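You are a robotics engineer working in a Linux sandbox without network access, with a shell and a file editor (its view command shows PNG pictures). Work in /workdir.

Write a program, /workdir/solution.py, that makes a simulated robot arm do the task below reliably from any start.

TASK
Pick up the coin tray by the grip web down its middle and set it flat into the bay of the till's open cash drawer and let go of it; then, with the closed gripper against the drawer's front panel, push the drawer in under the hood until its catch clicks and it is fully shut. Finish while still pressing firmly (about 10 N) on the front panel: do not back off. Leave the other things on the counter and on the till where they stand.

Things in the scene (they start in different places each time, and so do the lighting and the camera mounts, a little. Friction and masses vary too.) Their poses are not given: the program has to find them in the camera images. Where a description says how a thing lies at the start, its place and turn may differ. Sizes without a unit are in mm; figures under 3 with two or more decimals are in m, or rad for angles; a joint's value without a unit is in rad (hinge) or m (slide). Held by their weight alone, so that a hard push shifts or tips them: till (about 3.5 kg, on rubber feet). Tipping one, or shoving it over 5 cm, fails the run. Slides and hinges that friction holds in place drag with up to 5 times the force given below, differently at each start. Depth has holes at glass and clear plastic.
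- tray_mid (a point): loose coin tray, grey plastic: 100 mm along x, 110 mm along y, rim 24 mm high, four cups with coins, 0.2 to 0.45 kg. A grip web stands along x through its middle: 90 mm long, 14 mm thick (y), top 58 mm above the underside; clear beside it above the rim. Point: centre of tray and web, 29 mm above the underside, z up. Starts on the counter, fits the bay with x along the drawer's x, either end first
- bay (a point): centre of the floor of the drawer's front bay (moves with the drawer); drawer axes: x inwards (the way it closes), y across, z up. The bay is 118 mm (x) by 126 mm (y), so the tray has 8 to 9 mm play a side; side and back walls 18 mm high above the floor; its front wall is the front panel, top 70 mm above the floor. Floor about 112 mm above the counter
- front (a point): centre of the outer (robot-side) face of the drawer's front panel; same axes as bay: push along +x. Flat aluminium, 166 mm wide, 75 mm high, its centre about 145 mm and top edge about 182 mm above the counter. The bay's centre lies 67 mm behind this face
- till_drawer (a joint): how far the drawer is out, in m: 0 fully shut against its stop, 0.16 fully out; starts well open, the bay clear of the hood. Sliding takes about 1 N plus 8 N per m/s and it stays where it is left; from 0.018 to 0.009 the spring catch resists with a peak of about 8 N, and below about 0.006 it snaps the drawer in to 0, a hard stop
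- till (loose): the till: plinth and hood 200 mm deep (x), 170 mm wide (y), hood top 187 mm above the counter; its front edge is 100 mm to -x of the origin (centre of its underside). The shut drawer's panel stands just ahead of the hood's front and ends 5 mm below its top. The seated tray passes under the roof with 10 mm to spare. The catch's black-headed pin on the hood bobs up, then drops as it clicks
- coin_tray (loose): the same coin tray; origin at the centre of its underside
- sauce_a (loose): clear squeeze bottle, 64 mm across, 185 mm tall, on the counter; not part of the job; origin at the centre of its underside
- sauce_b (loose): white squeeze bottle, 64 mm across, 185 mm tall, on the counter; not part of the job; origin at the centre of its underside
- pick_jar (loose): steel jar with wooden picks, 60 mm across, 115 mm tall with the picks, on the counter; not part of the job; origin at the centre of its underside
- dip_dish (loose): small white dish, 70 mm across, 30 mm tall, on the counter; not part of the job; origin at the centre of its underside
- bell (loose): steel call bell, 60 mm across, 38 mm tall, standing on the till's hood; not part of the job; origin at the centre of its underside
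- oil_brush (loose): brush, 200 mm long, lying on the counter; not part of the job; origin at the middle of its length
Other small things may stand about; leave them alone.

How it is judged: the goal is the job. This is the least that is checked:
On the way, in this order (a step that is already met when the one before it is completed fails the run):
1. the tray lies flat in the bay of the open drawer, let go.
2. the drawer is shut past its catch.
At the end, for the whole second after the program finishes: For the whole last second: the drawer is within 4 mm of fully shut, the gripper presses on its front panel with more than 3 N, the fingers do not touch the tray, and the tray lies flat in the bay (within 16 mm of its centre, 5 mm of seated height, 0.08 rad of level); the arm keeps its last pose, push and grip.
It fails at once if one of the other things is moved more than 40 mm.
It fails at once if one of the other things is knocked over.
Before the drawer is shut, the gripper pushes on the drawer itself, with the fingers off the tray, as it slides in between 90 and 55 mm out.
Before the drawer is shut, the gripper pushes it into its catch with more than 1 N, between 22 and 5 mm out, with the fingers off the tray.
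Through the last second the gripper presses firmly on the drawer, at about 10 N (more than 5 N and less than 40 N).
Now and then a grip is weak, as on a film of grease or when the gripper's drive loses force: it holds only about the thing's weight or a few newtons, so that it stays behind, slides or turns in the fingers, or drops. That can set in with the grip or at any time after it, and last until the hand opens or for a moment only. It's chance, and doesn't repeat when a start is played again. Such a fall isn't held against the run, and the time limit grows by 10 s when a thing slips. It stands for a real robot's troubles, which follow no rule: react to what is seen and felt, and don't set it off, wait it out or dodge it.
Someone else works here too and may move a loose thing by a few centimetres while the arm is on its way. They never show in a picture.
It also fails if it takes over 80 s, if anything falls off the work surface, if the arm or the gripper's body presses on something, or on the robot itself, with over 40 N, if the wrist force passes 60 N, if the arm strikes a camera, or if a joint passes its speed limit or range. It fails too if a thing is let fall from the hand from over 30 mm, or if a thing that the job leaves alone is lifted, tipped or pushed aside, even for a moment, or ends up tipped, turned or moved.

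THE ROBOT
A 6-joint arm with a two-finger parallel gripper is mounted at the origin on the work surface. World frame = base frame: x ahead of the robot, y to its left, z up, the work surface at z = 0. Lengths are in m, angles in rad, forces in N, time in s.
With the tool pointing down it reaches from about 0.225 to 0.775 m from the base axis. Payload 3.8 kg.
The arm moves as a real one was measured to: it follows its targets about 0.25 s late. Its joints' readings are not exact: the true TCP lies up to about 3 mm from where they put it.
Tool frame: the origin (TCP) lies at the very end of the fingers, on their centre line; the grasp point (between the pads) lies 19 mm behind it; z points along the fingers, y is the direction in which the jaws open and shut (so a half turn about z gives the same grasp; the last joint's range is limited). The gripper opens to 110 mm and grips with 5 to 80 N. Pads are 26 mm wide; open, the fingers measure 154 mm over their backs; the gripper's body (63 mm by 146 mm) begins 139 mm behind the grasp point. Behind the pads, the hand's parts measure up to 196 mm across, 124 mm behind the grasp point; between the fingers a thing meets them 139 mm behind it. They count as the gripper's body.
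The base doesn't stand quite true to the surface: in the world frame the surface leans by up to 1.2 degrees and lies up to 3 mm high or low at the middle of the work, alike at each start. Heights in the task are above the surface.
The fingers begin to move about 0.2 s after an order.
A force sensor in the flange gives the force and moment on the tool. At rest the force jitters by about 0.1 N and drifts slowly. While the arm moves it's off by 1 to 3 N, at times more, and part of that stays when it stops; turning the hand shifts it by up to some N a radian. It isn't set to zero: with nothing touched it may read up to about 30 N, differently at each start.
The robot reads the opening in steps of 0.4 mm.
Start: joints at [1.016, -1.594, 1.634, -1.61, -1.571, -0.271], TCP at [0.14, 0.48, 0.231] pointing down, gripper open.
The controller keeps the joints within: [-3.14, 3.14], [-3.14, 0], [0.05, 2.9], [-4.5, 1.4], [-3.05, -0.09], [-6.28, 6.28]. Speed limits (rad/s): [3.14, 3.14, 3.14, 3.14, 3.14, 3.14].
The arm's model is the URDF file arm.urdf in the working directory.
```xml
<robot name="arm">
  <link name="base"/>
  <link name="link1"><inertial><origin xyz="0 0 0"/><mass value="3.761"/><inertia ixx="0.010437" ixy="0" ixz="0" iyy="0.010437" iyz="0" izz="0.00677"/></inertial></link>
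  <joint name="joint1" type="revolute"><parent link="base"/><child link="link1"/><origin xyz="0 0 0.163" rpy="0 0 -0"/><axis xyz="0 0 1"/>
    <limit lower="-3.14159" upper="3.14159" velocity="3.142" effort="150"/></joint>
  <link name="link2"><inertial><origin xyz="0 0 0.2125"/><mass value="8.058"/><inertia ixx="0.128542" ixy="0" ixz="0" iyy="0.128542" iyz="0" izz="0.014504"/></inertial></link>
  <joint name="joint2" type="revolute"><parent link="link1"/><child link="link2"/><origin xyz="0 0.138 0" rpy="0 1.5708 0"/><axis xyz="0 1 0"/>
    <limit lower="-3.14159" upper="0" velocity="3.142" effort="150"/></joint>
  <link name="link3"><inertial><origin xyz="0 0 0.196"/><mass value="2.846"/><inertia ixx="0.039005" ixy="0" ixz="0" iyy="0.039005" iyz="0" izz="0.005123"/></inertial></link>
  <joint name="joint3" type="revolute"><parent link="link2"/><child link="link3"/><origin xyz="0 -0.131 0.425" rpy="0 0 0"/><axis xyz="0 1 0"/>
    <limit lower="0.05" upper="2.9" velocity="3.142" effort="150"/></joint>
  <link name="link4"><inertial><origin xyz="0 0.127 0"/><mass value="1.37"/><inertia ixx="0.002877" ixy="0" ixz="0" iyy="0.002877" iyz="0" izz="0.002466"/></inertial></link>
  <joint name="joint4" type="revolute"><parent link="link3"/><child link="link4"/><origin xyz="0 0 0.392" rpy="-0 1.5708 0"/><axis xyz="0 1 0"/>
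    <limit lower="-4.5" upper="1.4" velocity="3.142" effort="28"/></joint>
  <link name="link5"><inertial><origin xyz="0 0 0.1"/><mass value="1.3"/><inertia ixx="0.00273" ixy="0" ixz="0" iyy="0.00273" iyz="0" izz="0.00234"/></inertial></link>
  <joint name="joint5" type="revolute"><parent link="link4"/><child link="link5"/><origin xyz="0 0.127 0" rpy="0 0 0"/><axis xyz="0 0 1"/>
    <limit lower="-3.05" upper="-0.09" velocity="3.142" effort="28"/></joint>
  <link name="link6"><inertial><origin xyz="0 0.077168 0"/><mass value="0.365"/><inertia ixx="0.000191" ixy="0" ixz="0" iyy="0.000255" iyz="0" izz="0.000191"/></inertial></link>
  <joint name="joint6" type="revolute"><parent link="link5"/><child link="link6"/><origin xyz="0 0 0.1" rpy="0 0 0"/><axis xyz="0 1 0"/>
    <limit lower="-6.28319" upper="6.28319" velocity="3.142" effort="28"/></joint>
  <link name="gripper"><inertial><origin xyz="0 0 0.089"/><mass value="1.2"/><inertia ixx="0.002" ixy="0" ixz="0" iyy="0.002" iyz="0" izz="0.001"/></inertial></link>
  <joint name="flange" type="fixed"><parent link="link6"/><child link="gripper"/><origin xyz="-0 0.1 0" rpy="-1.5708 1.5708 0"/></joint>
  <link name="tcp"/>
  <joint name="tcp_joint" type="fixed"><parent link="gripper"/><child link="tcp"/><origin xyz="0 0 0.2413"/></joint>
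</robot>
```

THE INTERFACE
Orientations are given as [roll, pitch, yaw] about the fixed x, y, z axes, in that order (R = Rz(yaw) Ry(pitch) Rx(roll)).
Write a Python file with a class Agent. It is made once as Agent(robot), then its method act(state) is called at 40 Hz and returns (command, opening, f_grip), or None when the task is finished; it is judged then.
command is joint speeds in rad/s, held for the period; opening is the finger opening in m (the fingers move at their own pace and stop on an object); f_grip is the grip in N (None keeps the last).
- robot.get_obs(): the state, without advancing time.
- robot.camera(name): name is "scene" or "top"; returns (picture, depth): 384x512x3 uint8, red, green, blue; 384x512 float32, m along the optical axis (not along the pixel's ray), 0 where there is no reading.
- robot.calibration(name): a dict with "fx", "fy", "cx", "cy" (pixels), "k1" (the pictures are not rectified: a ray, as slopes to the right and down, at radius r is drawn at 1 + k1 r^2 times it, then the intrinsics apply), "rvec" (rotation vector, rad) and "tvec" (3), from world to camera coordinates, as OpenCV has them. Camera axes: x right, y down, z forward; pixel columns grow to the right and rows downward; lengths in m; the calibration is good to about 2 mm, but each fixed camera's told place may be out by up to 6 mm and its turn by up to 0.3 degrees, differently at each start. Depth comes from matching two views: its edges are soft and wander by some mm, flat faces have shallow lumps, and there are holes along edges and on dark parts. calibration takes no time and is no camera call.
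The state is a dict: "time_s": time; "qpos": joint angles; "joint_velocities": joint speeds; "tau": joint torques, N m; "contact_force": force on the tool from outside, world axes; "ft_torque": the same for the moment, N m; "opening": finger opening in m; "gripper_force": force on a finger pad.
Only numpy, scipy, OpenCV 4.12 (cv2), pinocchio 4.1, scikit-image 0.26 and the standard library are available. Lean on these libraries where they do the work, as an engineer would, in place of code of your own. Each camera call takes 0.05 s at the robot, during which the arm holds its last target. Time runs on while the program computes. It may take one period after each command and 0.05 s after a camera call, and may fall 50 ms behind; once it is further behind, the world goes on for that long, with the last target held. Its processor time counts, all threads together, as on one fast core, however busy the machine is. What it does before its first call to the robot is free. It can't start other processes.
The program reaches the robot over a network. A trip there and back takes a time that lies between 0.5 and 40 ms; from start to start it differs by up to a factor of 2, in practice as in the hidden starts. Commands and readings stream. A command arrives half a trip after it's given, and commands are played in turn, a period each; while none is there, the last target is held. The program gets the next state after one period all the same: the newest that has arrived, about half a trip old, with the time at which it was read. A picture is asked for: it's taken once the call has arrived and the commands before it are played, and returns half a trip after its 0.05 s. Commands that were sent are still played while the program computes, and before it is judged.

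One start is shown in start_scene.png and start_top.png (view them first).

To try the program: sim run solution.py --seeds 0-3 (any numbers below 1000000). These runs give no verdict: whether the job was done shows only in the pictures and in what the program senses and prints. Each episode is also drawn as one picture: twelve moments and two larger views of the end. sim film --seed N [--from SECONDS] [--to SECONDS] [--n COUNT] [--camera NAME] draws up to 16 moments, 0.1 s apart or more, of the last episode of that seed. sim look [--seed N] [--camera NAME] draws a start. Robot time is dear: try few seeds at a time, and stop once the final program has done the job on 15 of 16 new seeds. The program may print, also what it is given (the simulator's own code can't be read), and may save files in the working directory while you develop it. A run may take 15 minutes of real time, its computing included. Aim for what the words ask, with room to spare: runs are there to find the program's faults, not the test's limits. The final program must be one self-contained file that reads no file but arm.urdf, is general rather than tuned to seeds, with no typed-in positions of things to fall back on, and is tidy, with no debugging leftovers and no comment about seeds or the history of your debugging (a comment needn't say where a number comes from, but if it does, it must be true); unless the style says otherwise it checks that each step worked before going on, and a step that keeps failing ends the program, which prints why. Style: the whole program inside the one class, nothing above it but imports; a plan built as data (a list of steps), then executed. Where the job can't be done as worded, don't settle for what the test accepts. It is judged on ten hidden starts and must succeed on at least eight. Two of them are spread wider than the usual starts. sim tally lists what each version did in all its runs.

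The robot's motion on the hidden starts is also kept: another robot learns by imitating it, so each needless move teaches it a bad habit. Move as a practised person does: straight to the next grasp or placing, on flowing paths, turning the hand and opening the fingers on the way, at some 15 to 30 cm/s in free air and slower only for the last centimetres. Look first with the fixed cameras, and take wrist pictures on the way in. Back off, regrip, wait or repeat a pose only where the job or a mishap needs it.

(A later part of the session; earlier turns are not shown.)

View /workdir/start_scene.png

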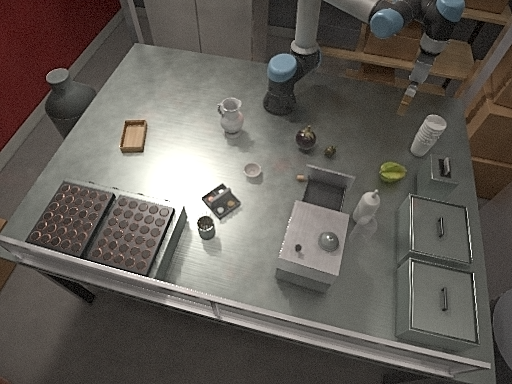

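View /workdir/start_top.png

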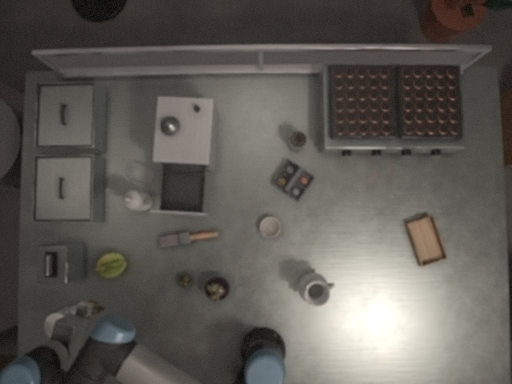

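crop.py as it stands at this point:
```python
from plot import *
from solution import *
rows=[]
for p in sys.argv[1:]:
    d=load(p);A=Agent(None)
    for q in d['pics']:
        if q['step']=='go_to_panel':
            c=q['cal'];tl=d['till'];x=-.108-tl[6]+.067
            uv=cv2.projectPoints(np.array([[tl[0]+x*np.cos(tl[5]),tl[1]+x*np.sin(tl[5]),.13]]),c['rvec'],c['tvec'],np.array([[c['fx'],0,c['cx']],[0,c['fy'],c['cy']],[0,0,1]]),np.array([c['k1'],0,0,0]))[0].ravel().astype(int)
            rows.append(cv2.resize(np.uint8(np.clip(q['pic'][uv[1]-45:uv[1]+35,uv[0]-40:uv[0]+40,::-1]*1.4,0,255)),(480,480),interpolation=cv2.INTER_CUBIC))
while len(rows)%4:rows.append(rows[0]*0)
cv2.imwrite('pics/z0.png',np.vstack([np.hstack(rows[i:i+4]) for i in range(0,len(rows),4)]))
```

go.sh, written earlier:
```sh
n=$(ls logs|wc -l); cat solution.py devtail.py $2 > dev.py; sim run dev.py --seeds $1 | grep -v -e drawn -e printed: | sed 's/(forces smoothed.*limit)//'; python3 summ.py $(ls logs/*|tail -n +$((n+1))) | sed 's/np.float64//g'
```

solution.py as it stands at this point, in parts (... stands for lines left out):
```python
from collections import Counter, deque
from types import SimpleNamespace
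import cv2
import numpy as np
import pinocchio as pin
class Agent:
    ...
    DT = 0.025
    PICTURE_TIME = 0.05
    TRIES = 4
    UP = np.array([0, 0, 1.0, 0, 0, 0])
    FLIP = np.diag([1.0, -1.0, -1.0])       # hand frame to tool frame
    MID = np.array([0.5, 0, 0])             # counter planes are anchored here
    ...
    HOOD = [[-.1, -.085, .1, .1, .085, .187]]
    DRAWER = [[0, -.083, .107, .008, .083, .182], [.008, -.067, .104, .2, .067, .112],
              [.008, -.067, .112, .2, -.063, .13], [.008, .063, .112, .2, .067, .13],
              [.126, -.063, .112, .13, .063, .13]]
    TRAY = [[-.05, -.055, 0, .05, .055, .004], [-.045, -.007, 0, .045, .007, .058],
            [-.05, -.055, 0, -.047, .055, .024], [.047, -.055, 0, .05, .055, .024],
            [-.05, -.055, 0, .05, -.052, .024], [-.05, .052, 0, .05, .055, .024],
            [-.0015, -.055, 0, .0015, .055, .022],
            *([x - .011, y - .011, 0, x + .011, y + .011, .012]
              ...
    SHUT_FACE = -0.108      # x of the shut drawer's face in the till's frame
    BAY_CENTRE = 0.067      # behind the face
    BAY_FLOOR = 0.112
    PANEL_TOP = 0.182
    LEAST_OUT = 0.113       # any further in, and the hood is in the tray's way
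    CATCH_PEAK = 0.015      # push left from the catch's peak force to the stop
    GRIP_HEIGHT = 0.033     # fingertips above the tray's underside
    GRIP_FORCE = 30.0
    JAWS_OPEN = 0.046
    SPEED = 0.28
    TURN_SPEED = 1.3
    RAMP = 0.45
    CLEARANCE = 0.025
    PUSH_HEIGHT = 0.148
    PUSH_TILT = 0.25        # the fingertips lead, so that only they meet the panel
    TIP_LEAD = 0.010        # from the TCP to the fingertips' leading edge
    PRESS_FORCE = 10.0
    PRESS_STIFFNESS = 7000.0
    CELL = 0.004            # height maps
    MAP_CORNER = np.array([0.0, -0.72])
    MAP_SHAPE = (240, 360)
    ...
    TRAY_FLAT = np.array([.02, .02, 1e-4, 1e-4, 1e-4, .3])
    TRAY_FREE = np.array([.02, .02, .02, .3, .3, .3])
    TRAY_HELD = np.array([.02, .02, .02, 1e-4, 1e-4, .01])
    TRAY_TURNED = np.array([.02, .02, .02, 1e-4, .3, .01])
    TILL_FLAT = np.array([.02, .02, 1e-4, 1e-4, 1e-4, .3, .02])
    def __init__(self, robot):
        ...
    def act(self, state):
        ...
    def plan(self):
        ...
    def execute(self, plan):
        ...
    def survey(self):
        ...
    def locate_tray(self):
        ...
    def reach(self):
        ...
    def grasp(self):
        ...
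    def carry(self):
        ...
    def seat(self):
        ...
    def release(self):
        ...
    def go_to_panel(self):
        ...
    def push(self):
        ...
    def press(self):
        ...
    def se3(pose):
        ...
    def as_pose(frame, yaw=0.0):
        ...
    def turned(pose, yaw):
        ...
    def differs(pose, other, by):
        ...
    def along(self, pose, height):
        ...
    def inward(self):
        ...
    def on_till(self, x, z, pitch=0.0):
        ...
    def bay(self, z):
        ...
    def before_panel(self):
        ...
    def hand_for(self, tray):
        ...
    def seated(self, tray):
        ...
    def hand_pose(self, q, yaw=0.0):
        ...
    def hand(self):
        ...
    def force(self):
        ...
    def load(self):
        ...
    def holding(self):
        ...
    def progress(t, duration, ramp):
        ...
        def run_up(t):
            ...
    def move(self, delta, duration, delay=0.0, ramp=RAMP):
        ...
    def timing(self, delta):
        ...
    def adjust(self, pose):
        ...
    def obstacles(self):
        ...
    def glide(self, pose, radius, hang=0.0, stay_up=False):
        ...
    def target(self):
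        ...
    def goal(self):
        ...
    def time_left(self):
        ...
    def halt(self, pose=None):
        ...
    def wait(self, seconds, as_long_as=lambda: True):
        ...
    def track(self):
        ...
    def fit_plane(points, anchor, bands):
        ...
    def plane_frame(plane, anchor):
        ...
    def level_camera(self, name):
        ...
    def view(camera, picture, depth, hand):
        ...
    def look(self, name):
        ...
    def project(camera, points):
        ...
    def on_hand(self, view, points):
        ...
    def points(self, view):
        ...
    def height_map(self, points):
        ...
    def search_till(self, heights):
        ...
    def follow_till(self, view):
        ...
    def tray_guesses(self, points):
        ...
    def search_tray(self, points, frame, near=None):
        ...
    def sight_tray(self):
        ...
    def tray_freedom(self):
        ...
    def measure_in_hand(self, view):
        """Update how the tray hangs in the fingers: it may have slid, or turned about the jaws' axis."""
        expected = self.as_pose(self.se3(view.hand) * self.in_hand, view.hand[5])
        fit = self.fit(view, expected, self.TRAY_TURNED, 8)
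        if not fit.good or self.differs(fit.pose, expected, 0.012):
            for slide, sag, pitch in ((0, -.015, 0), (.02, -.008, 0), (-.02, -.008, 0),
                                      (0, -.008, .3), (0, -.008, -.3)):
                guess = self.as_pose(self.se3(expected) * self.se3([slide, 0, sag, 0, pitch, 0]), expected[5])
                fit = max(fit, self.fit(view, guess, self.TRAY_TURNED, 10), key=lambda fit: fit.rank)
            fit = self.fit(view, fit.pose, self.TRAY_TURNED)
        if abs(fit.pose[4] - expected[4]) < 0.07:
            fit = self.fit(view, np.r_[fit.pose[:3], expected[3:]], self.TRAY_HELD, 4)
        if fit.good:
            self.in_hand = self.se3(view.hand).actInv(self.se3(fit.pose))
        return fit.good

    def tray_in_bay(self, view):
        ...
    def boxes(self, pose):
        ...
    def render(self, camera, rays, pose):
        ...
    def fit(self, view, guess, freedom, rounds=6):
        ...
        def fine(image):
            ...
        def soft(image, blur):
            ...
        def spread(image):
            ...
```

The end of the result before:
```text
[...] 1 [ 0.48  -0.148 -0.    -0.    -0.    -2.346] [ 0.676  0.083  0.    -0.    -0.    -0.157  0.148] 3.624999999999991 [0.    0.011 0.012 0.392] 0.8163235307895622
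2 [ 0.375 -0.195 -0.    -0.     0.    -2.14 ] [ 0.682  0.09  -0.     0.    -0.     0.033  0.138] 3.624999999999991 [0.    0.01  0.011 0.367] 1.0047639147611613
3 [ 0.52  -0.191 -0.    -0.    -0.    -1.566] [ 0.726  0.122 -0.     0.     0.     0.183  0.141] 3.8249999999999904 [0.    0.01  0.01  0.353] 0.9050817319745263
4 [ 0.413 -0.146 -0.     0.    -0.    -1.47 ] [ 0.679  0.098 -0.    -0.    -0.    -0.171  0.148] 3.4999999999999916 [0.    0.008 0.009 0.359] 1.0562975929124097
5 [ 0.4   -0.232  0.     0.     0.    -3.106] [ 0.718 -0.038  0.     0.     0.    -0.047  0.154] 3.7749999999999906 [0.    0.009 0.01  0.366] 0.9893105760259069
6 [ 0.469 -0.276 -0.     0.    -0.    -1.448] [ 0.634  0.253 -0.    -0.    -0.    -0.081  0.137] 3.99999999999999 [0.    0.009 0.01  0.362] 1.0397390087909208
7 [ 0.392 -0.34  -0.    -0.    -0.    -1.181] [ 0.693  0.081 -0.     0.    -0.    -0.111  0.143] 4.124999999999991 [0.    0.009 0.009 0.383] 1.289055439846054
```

```bash
cd /workdir; bash go.sh 12-19
```

```text
seed 12: ran (16.91 s, 0.5 s of it while the program computed)
  peaks : {'wrist_N': 10.82, 'joint_speed': 0.3}
    The tray is in the drawer and the drawer is shut.
    log logs/r013_7061.pkl
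seed 13: ran (16.98 s, 0.5 s of it while the program computed)
  peaks : {'wrist_N': 10.7, 'joint_speed': 0.28}; upsets: ['coin_tray was moved 32 mm at 4.0 s']
    The tray is in the drawer and the drawer is shut.
    log logs/r015_4309.pkl
seed 14: ran (16.07 s, 0.44 s of it while the program computed)
  peaks : {'wrist_N': 11.41, 'joint_speed': 0.4}
    The tray is in the drawer and the drawer is shut.
    log logs/r014_11369.pkl
seed 15: ran (16.09 s, 0.43 s of it while the program computed)
  peaks : {'wrist_N': 10.1, 'joint_speed': 0.39}
    The tray is in the drawer and the drawer is shut.
    log logs/r016_4116.pkl
seed 16: ran (17.4 s, 0.57 s of it while the program computed)
  peaks : {'wrist_N': 10.77, 'joint_speed': 0.27}; upsets: ['coin_tray was moved 20 mm at 3.9 s']
    The tray is in the drawer and the drawer is shut.
    log logs/r017_10049.pkl
seed 17: ran (15.85 s, 0.44 s of it while the program computed)
  peaks : {'wrist_N': 10.83, 'joint_speed': 0.3}
    The tray is in the drawer and the drawer is shut.
    log logs/r018_23151.pkl
seed 18: ran (16.92 s, 0.58 s of it while the program computed)
  peaks : {'wrist_N': 10.79, 'joint_speed': 0.29}; upsets: ['coin_tray was moved 35 mm at 4.2 s']
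    The tray is in the drawer and the drawer is shut.
    log logs/r019_9828.pkl
seed 19: ran (16.33 s, 0.45 s of it while the program computed)
  peaks : {'wrist_N': 11.1, 'joint_speed': 0.33}
    The tray is in the drawer and the drawer is shut.
    log logs/r020_7403.pkl
8 run
logs/r013_7061.pkl grasp@5.4 carry@5.7 seat@8.6 release@10.5 go_to_panel@10.8 push@11.9 press@14.6 end 15.6
   8.3 held [  0.9   1.  -35.8   0.  -14.6  -1. ] 0.97 0.61
   8.3 held [  0.7   1.1 -35.6   0.   -0.   -3. ] 0.97 0.61
   in bay [ 2.8 -0.3 -1.6 -2.7  8.1  4.2] 1.00 0.93 till 0.90
   reach [([0.0, 0.0, 6.0], (1.0), (0.98)), ([1.0, 0.0, 9.0], (0.99), (0.89))]
   seat z 145.8 peak 12.6   catch 11.9 N at -24.8, contact at -9.5, press max 9.8 final 9.4 padx2 9.8 cpu [ 29.1  35.1  42.5 447. ]
   clearance tray-panel 8.0 tray-hood 24.5 fingers-panel 18.4  max z reach 245 carry 247
logs/r014_11369.pkl grasp@5.2 carry@5.5 seat@7.8 release@9.6 go_to_panel@9.8 push@10.9 press@13.8 end 14.8
   7.5 held [ -9.8   3.8 -34.6  -0.   15.5  -3.9] 0.98 0.56
   7.5 held [-10.2   3.7 -34.3  -0.    0.   -4.2] 0.97 0.55
   in bay [-1.3 -1.2 -0.5 -3.1 22.8  5.8] 1.00 0.94 till 0.89
   reach [([-1.0, 2.0, -4.0], (1.0), (0.98)), ([-0.0, 2.0, -12.0], (0.98), (0.9))]
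   seat z 145.1 peak 13.2   catch 10.6 N at -24.4, contact at -9.4, press max 10.1 final 10.0 padx2 10.3 cpu [ 23.8  26.9  40.1 443.5]
   clearance tray-panel 4.7 tray-hood 39.4 fingers-panel 18.9  max z reach 241 carry 240
logs/r015_4309.pkl grasp@5.9 carry@6.2 seat@8.7 release@10.5 go_to_panel@10.8 push@11.9 press@14.7 end 15.7
   8.5 held [ -2.9   2.6 -35.2   0.    8.2  -0.8] 0.96 0.61
   8.5 held [ -3.1   2.8 -35.1   0.    0.   -1.6] 0.96 0.61
   in bay [ 0.8 -0.6 -0.  -2.2  7.9 10.5] 0.98 0.92 till 0.90
   reach [([-6.0, -16.0, 47.0], (0.6), (0.55)), ([4.0, 3.0, -93.0], (0.99), (0.91)), ([-0.0, -1.0, 3.0], (0.98), (0.9))]
   seat z 146.0 peak 12.2   catch 11.5 N at -24.5, contact at -9.5, press max 10.1 final 9.9 padx2 9.7 cpu [ 39.   39.7  63.2 439. ]
   clearance tray-panel 6.8 tray-hood 30.5 fingers-panel 19.4  max z reach 243 carry 241
logs/r016_4116.pkl grasp@5.0 carry@5.3 seat@7.5 release@9.4 go_to_panel@9.6 push@10.8 press@13.8 end 14.8
   7.3 held [  1.1  -1.  -35.8   0.  -58.3   0.1] 0.96 0.61
   7.3 held [  0.3  -0.8 -35.1  -0.   -0.   -4.3] 0.94 0.58
   in bay [  0.   -1.   -0.3   1.5  33.7 -19.6] 0.98 0.93 till 0.90
   reach [([-1.0, 1.0, -6.0], (1.0), (0.97)), ([-1.0, 1.0, -5.0], (0.98), (0.86))]
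   seat z 144.8 peak 12.5   catch 9.7 N at -22.0, contact at -6.8, press max 9.4 final 9.4 padx2 9.1 cpu [ 29.7  30.8  34.1 442.7]
   clearance tray-panel 6.9 tray-hood 25.4 fingers-panel 19.1  max z reach 240 carry 248
logs/r017_10049.pkl grasp@5.8 carry@6.1 seat@8.8 release@10.8 go_to_panel@11.0 push@12.2 press@15.1 end 16.1
   8.5 held [ -3.    1.1 -36.3  -0.   37.5   4.8] 0.98 0.60
   8.5 held [ -3.7   1.2 -35.7   0.    0.    3.6] 0.97 0.58
   in bay [  0.   -0.8  -0.8  -5.4  -2.3 -17.4] 0.98 0.86 till 0.89
   reach [([18.0, -4.0, 13.0], (0.98), (0.94)), ([8.0, 5.0, 11.0], (0.99), (0.91)), ([0.0, 0.0, -2.0], (0.98), (0.88))]
   seat z 146.5 peak 12.1   catch 13.2 N at -23.1, contact at -8.0, press max 9.9 final 9.7 padx2 9.6 cpu [ 40.   44.9  71.4 404.1]
   clearance tray-panel 6.1 tray-hood 24.8 fingers-panel 19.3  max z reach 243 carry 248
logs/r018_23151.pkl grasp@4.9 carry@5.2 seat@7.3 release@9.3 go_to_panel@9.5 push@10.7 press@13.6 end 14.6
   7.2 held [ -0.6   3.1 -35.2  -0.   33.8  -9.2] 0.96 0.58
   7.2 held [ -1.3   3.2 -34.8   0.    0.  -10.2] 0.95 0.57
   in bay [ 1.7 -1.4  0.  -8.4 -0.8  2. ] 0.99 0.87 till 0.88
   reach [([2.0, -0.0, 10.0], (0.97), (0.9)), ([2.0, 0.0, 15.0], (0.98), (0.9))]
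   seat z 145.8 peak 10.8   catch 12.7 N at -22.4, contact at -7.5, press max 10.2 final 10.0 padx2 9.7 cpu [ 27.1  35.2  36.4 427.9]
   clearance tray-panel 7.3 tray-hood 29.0 fingers-panel 19.0  max z reach 240 carry 240
logs/r019_9828.pkl grasp@5.9 carry@6.2 seat@8.6 release@10.6 go_to_panel@10.9 push@12.0 press@14.6 end 15.6
   8.4 held [ -4.5   4.  -37.4   0.   32.5   0.5] 0.96 0.60
   8.4 held [ -5.1   4.2 -36.9   0.    0.   -1.8] 0.93 0.57
   in bay [ 1.5  0.  -1.1 20.9 31.1 -0.7] 0.99 0.91 till 0.87
   reach [([13.0, 8.0, -45.0], (0.8), (0.77)), ([2.0, 3.0, 16.0], (0.97), (0.94)), ([-0.0, 0.0, -0.0], (0.99), (0.94))]
   seat z 145.3 peak 13.4   catch 11.4 N at -27.6, contact at -12.3, press max 10.2 final 9.9 padx2 9.7 cpu [ 36.5  47.1  57.4 396.5]
   clearance tray-panel 8.0 tray-hood 24.7 fingers-panel 18.1  max z reach 241 carry 247
logs/r020_7403.pkl grasp@5.1 carry@5.5 seat@7.8 release@9.8 go_to_panel@10.0 push@11.1 press@14.0 end 15.0
   7.6 held [  2.2   2.7 -36.    0.  -64.5  -1.1] 0.98 0.63
   7.6 held [  1.5   3.7 -35.2   0.   -0.   -4.5] 0.97 0.61
   in bay [  1.2  -0.1  -1.8   9.7   0.6 -26.2] 0.96 0.88 till 0.91
   reach [([0.0, 3.0, -3.0], (0.97), (0.94)), ([0.0, 2.0, -5.0], (0.97), (0.84))]
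   seat z 145.3 peak 14.2   catch 12.1 N at -22.9, contact at -7.9, press max 9.8 final 9.6 padx2 9.9 cpu [ 29.2  30.   35.5 431.1]
   clearance tray-panel 7.2 tray-hood 27.1 fingers-panel 18.0  max z reach 243 carry 250
```

```bash
cd /workdir; python3 plot.py logs/r015*; python3 crop.py $(ls logs/*|tail -8); ls pics | grep _14
```

View /workdir/pics/plot.png

View /workdir/pics/z0.png

```text
film_33_14.png
```

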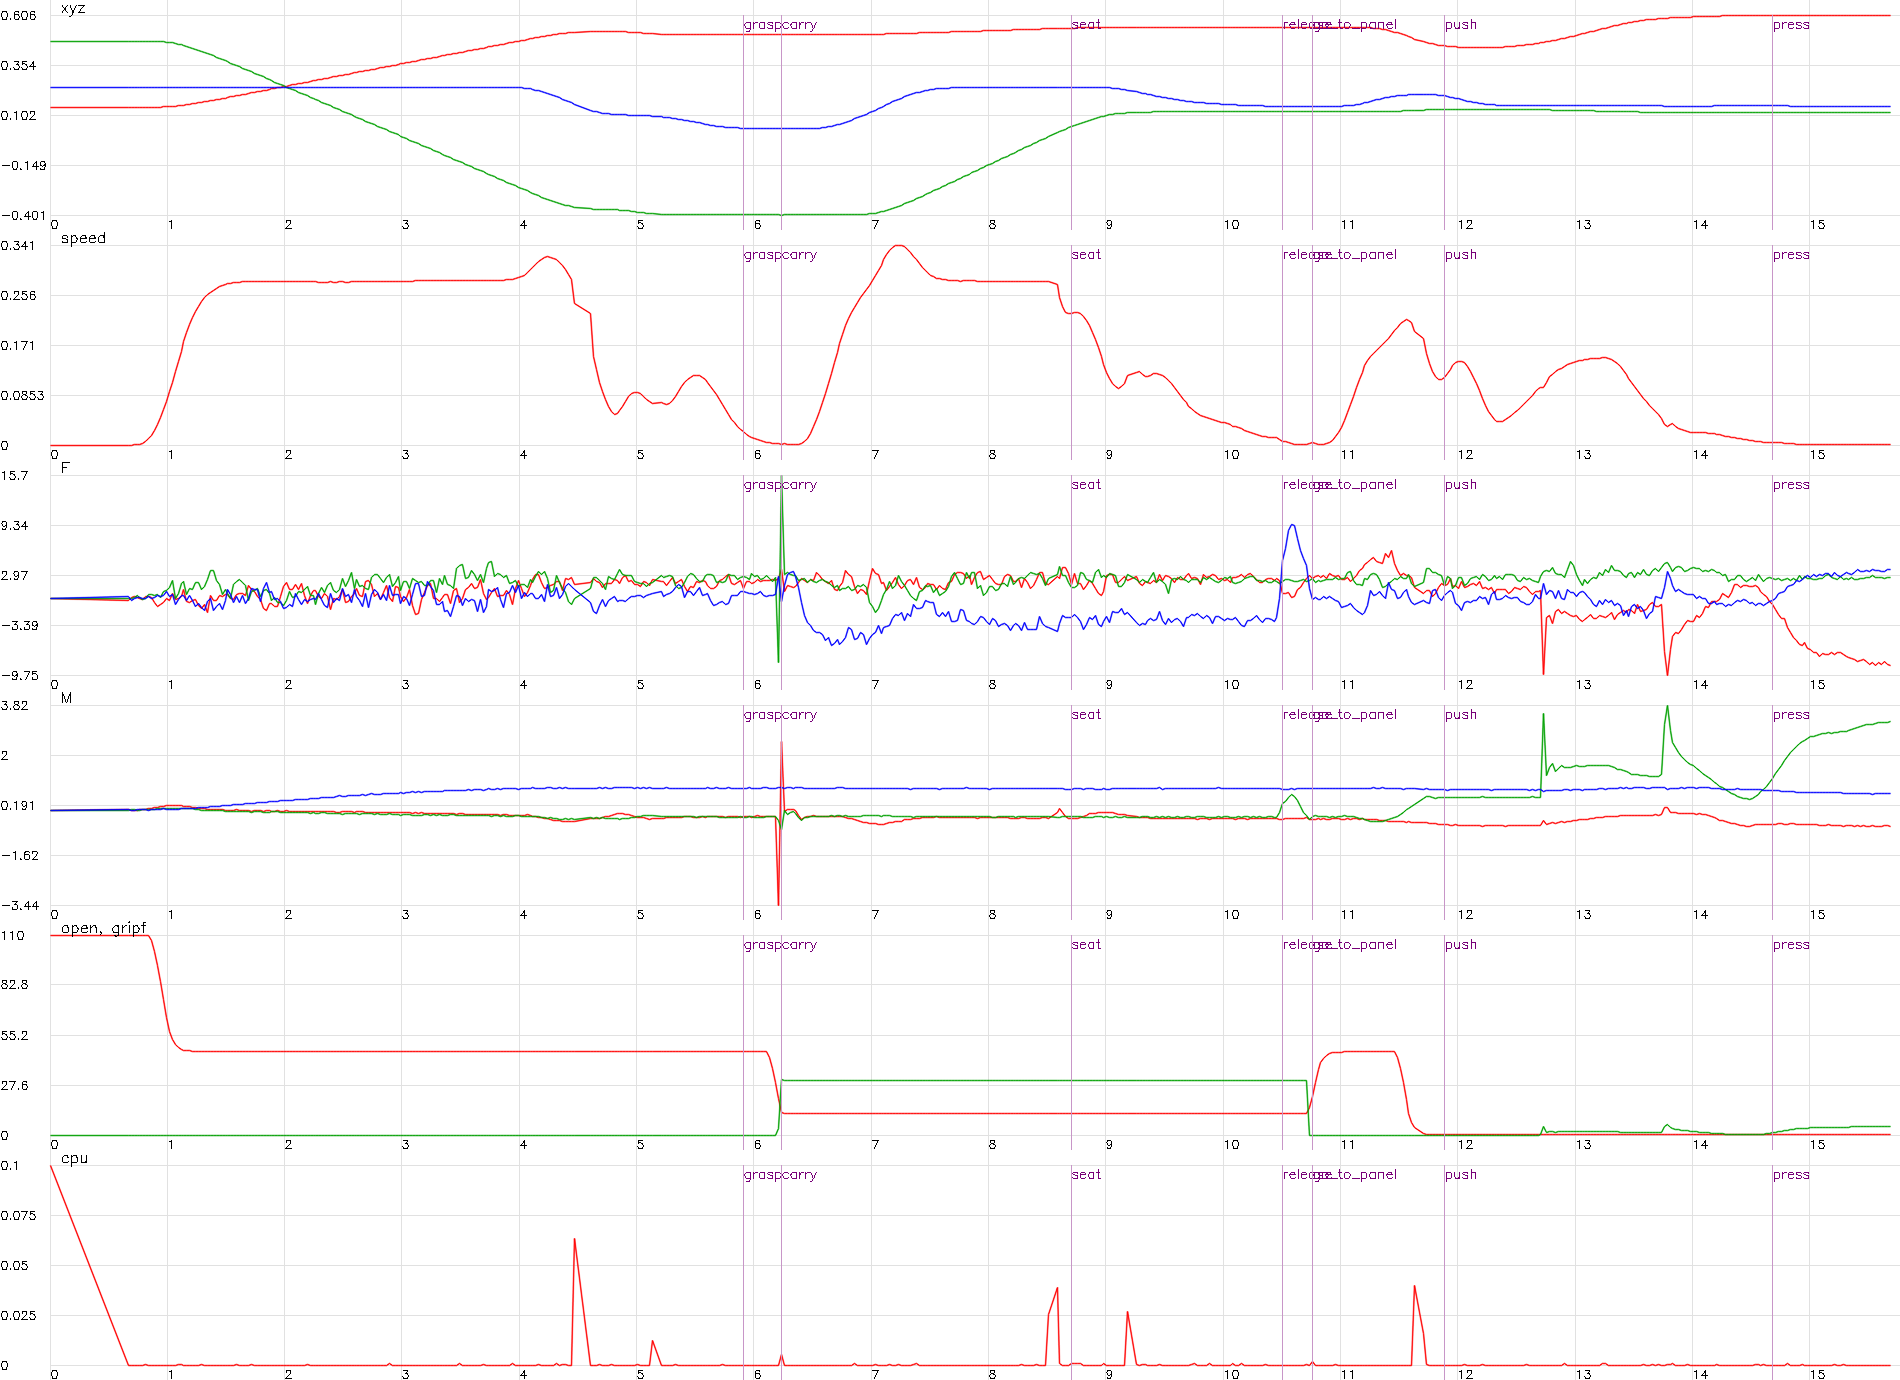

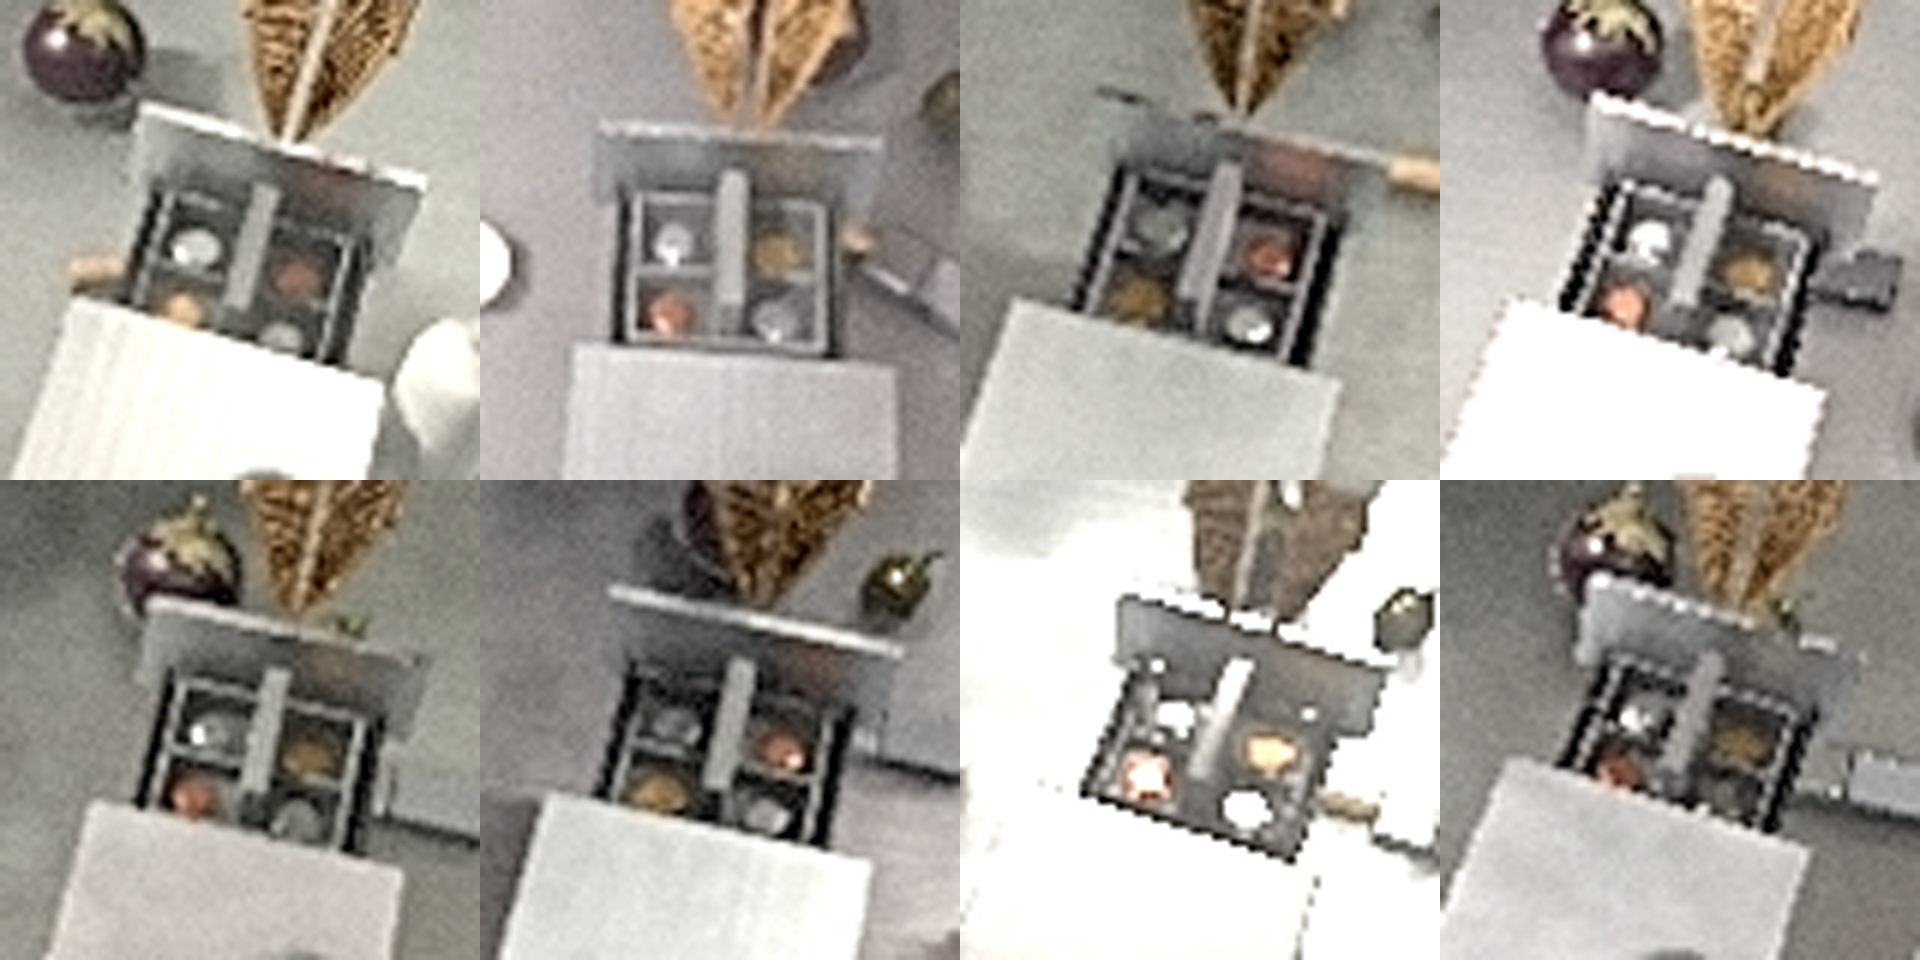

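```bash
cd /workdir; sed -i 's/expected\[4\]) < 0.07/expected[4]) < 0.09/' solution.py; cat > inject.py <<'E'


_B2 = Agent
class Agent(_B2):
    t0=None; n=0; frac=None
    def act(s, st):
        out=super().act(st)
        if out is None: return None
        if s.step=='carry' and s.t0 is None:
            s.t0=s.clock; s.frac=(abs(s.LOG[0]['st']['contact_force'][1])*7.3)%1; s.when=s.clock+s.frac*(s.time_left()+.7); print('inject at share %.2f'%s.frac)
        if s.t0 is not None and s.clock>s.when and s.n<7:
            s.n+=1
            if s.n==7: print('  dropped near',np.round(s.hand()[:3],3),'bay',np.round(s.bay(0)[:2],3))
            return out[0],0.018,out[2]
        return out
E
bash go.sh 20-25 inject.py | grep -v -e held -e clearance
```

```text
seed 20: ran (14.77 s, 0.56 s of it while the program computed)
  peaks : {'wrist_N': 10.88, 'joint_speed': 0.5}; upsets: ['coin_tray was moved 26 mm at 3.4 s']
    inject at share 0.99
      dropped near [0.493 0.115 0.161] bay [0.491 0.114]
    The tray is in the drawer and the drawer is shut.
    log logs/r021_19628.pkl
seed 21: ran (19.38 s, 0.8 s of it while the program computed)
  peaks : {'wrist_N': 10.46, 'joint_speed': 0.38}
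    inject at share 0.15
      dropped near [ 0.479 -0.22   0.089] bay [0.526 0.248]
    6.2 s, 'carry': tray lost.
    The tray is in the drawer and the drawer is shut.
    log logs/r022_11225.pkl
seed 22: ran (20.18 s, 0.75 s of it while the program computed)
  peaks : {'wrist_N': 10.93, 'joint_speed': 0.4}
    inject at share 0.19
      dropped near [ 0.519 -0.347  0.107] bay [0.48  0.054]
    6.8 s, 'carry': tray lost.
    The tray is in the drawer and the drawer is shut.
    log logs/r023_7645.pkl
seed 23: ran (20.12 s, 0.81 s of it while the program computed)
  peaks : {'wrist_N': 9.65, 'joint_speed': 0.31}; upsets: ['coin_tray was moved 27 mm at 3.4 s']
    inject at share 0.33
      dropped near [ 0.485 -0.146  0.199] bay [0.461 0.146]
    7.1 s, 'carry': tray lost.
    The tray is in the drawer and the drawer is shut.
    log logs/r024_24013.pkl
seed 24: ran (30.05 s, 3.82 s of it while the program computed)
  peaks : {'wrist_N': 24.55, 'joint_speed': 0.36}; upsets: ['coin_tray was moved 35 mm at 3.2 s']
    inject at share 0.49
      dropped near [0.438 0.024 0.238] bay [0.46  0.192]
    7.3 s, 'seat': tray lost.
    11.4 s, 'carry': tray lost.
    13.7 s, 'locate_tray': tray not seen.
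    15.0 s, 'locate_tray': tray not seen.
    16.3 s, 'locate_tray': tray not seen.
    20.6 s, 'carry': tray lost.
    23.3 s, 'reach': fingers blocked.
    26.4 s, 'carry': tray lost.
    Giving up at 'locate_tray': tray not seen.
    log logs/r026_3562.pkl
seed 25: ran (23.22 s, 0.96 s of it while the program computed)
  peaks : {'wrist_N': 11.29, 'joint_speed': 0.31}
    inject at share 0.27
      dropped near [ 0.548 -0.307  0.155] bay [ 0.506 -0.003]
    6.9 s, 'carry': tray lost.
    10.3 s, 'carry': tray lost.
    The tray is in the drawer and the drawer is shut.
    log logs/r025_1346.pkl
6 run
logs/r021_19628.pkl grasp@5.3 carry@5.6 seat@7.4 release@8.7 go_to_panel@9.0 push@10.2 press@13.0 end 13.5
   in bay [  1.7  -1.    1.4   1.8  36.4 -10.3] 0.98 0.88 till 0.87
   reach [([-12.0, 15.0, -6.0], (0.65), (0.62)), ([1.0, -2.0, 90.0], (0.98), (0.93)), ([0.0, -0.0, 7.0], (0.98), (0.89))]
   seat z 154.9 peak 18.4   catch 10.3 N at -24.4, contact at -9.6, press max 9.3 final 9.1 padx2 9.0 cpu [ 36.6  52.   66.5 437.7]
logs/r022_11225.pkl grasp@4.9 carry@5.2 locate_tray@6.2 reach@6.6 grasp@8.8 carry@9.1 seat@11.3 release@13.2 go_to_panel@13.4 push@14.5 press@17.1 end 18.1
   in bay [ -0.   -0.1   0.3   3.   36.2 -26.8] 0.97 0.89 till 0.87
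   reach [([-2.0, -2.0, 4.0], (0.98), (0.96)), ([-3.0, -2.0, 24.0], (0.99), (0.86)), ([-0.0, -0.0, -8.0], (0.98), (0.97)), ([-1.0, -2.0, -21.0], (0.99), (0.87))]
   seat z 143.7 peak 11.6   catch 12.0 N at -28.1, contact at -13.5, press max 9.8 final 9.5 padx2 9.5 cpu [ 35.8  49.  265.1 450.6]
logs/r023_7645.pkl grasp@5.4 carry@5.7 locate_tray@6.8 reach@7.2 grasp@9.3 carry@9.6 seat@11.6 release@13.3 go_to_panel@13.6 push@14.7 press@17.9 end 18.9
   in bay [  0.1  -0.6   1.  -33.9 -13.3   4.7] 0.97 0.87 till 0.90
   reach [([1.0, -1.0, -0.0], (0.97), (0.94)), ([1.0, -1.0, 20.0], (0.98), (0.87)), ([-0.0, -1.0, 7.0], (0.99), (0.97)), ([-1.0, -1.0, 3.0], (0.97), (0.85))]
   seat z 146.1 peak 11.7   catch 10.9 N at -19.5, contact at -4.4, press max 10.4 final 10.3 padx2 9.8 cpu [ 31.6  31.7 251.1 457.4]
logs/r024_24013.pkl grasp@5.4 carry@5.7 locate_tray@7.1 reach@7.5 grasp@9.6 carry@9.9 seat@11.4 release@13.2 go_to_panel@13.4 push@14.5 press@17.3 end 18.8
   in bay [ -4.5  -0.5  -0.9  29.8 -42.9 -20.5] 1.00 0.92 till 0.90
   reach [([16.0, 14.0, 3.0], (0.89), (0.88)), ([4.0, 0.0, -13.0], (0.99), (0.98)), ([-0.0, 0.0, 11.0], (0.99), (0.96)), ([2.0, 0.0, -7.0], (0.96), (0.93)), ([0.0, 0.0, -9.0], (0.99), (0.95))]
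   seat z 145.3 peak 8.6   catch 10.5 N at -22.2, contact at -8.2, press max 9.0 final 8.9 padx2 8.9 cpu [ 42.4  62.2 256.3 467.5]
logs/r025_1346.pkl grasp@5.3 carry@5.7 locate_tray@6.9 reach@7.3 grasp@9.4 carry@9.8 locate_tray@10.3 reach@10.7 grasp@12.4 carry@12.8 seat@14.3 release@16.0 go_to_panel@16.2 push@17.4 press@20.4 end 21.9
   in bay [ -6.9   0.1   1.    0.4 -99.2 -28.6] 1.00 0.94 till 0.89
   reach [([1.0, -0.0, -2.0], (0.99), (0.92)), ([-0.0, 0.0, -12.0], (0.98), (0.92)), ([0.0, 1.0, 6.0], (0.96), (0.77)), ([-0.0, -1.0, 16.0], (0.93), (0.71)), ([-1.0, 0.0, 9.0], (0.95), (0.77)), ([-1.0, -0.0, 6.0], (0.94), (0.74))]
   seat z 145.9 peak 14.5   catch 11.0 N at -18.8, contact at -4.6, press max 9.4 final 9.2 padx2 9.1 cpu [ 39.2 250.4 279.2 389.7]
logs/r026_3562.pkl grasp@5.1 carry@5.4 seat@7.2 locate_tray@7.3 reach@7.7 grasp@10.6 carry@11.0 locate_tray@11.4 reach@16.7 grasp@19.5 carry@19.9 locate_tray@20.6 reach@21.0 locate_tray@23.3 reach@23.7 grasp@25.7 carry@26.1 locate_tray@26.4 end 28.8
   reach [([-14.0, -4.0, 4.0], (0.8), (0.78)), ([2.0, -2.0, 114.0], (0.97), (0.93)), ([0.0, 1.0, -11.0], (0.96), (0.87)), ([2.0, -2.0, -15.0], (0.93), (0.89)), ([0.0, -4.0, -6.0], (0.95), (0.83)), ([-14.0, -10.0, -81.0], (0.85), (0.52)), ([-19.0, 2.0, -24.0], (0.83), (0.8)), ([-15.0, -13.0, -2.0], (0.89), (0.55)), ([-18.0, -0.0, -11.0], (0.8), (0.76)), ([11.0, 3.0, -30.0], (0.79), (0.7)), ([15.0, -7.0, -44.0], (0.54), (0.46)), ([11.0, 1.0, -45.0], (0.84), (0.79)), ([12.0, -15.0, 168.0], (0.82), (0.74)), ([13.0, -10.0, -56.0], (0.43), (0.35)), ([-62.0, -11.0, 15.0], (0.63), (0.5)), ([11.0, -10.0, -23.0], (0.48), (0.4)), ([21.0, 8.0, -57.0], (0.37), (0.32))]
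   seat z 240.0 peak 3.7
```

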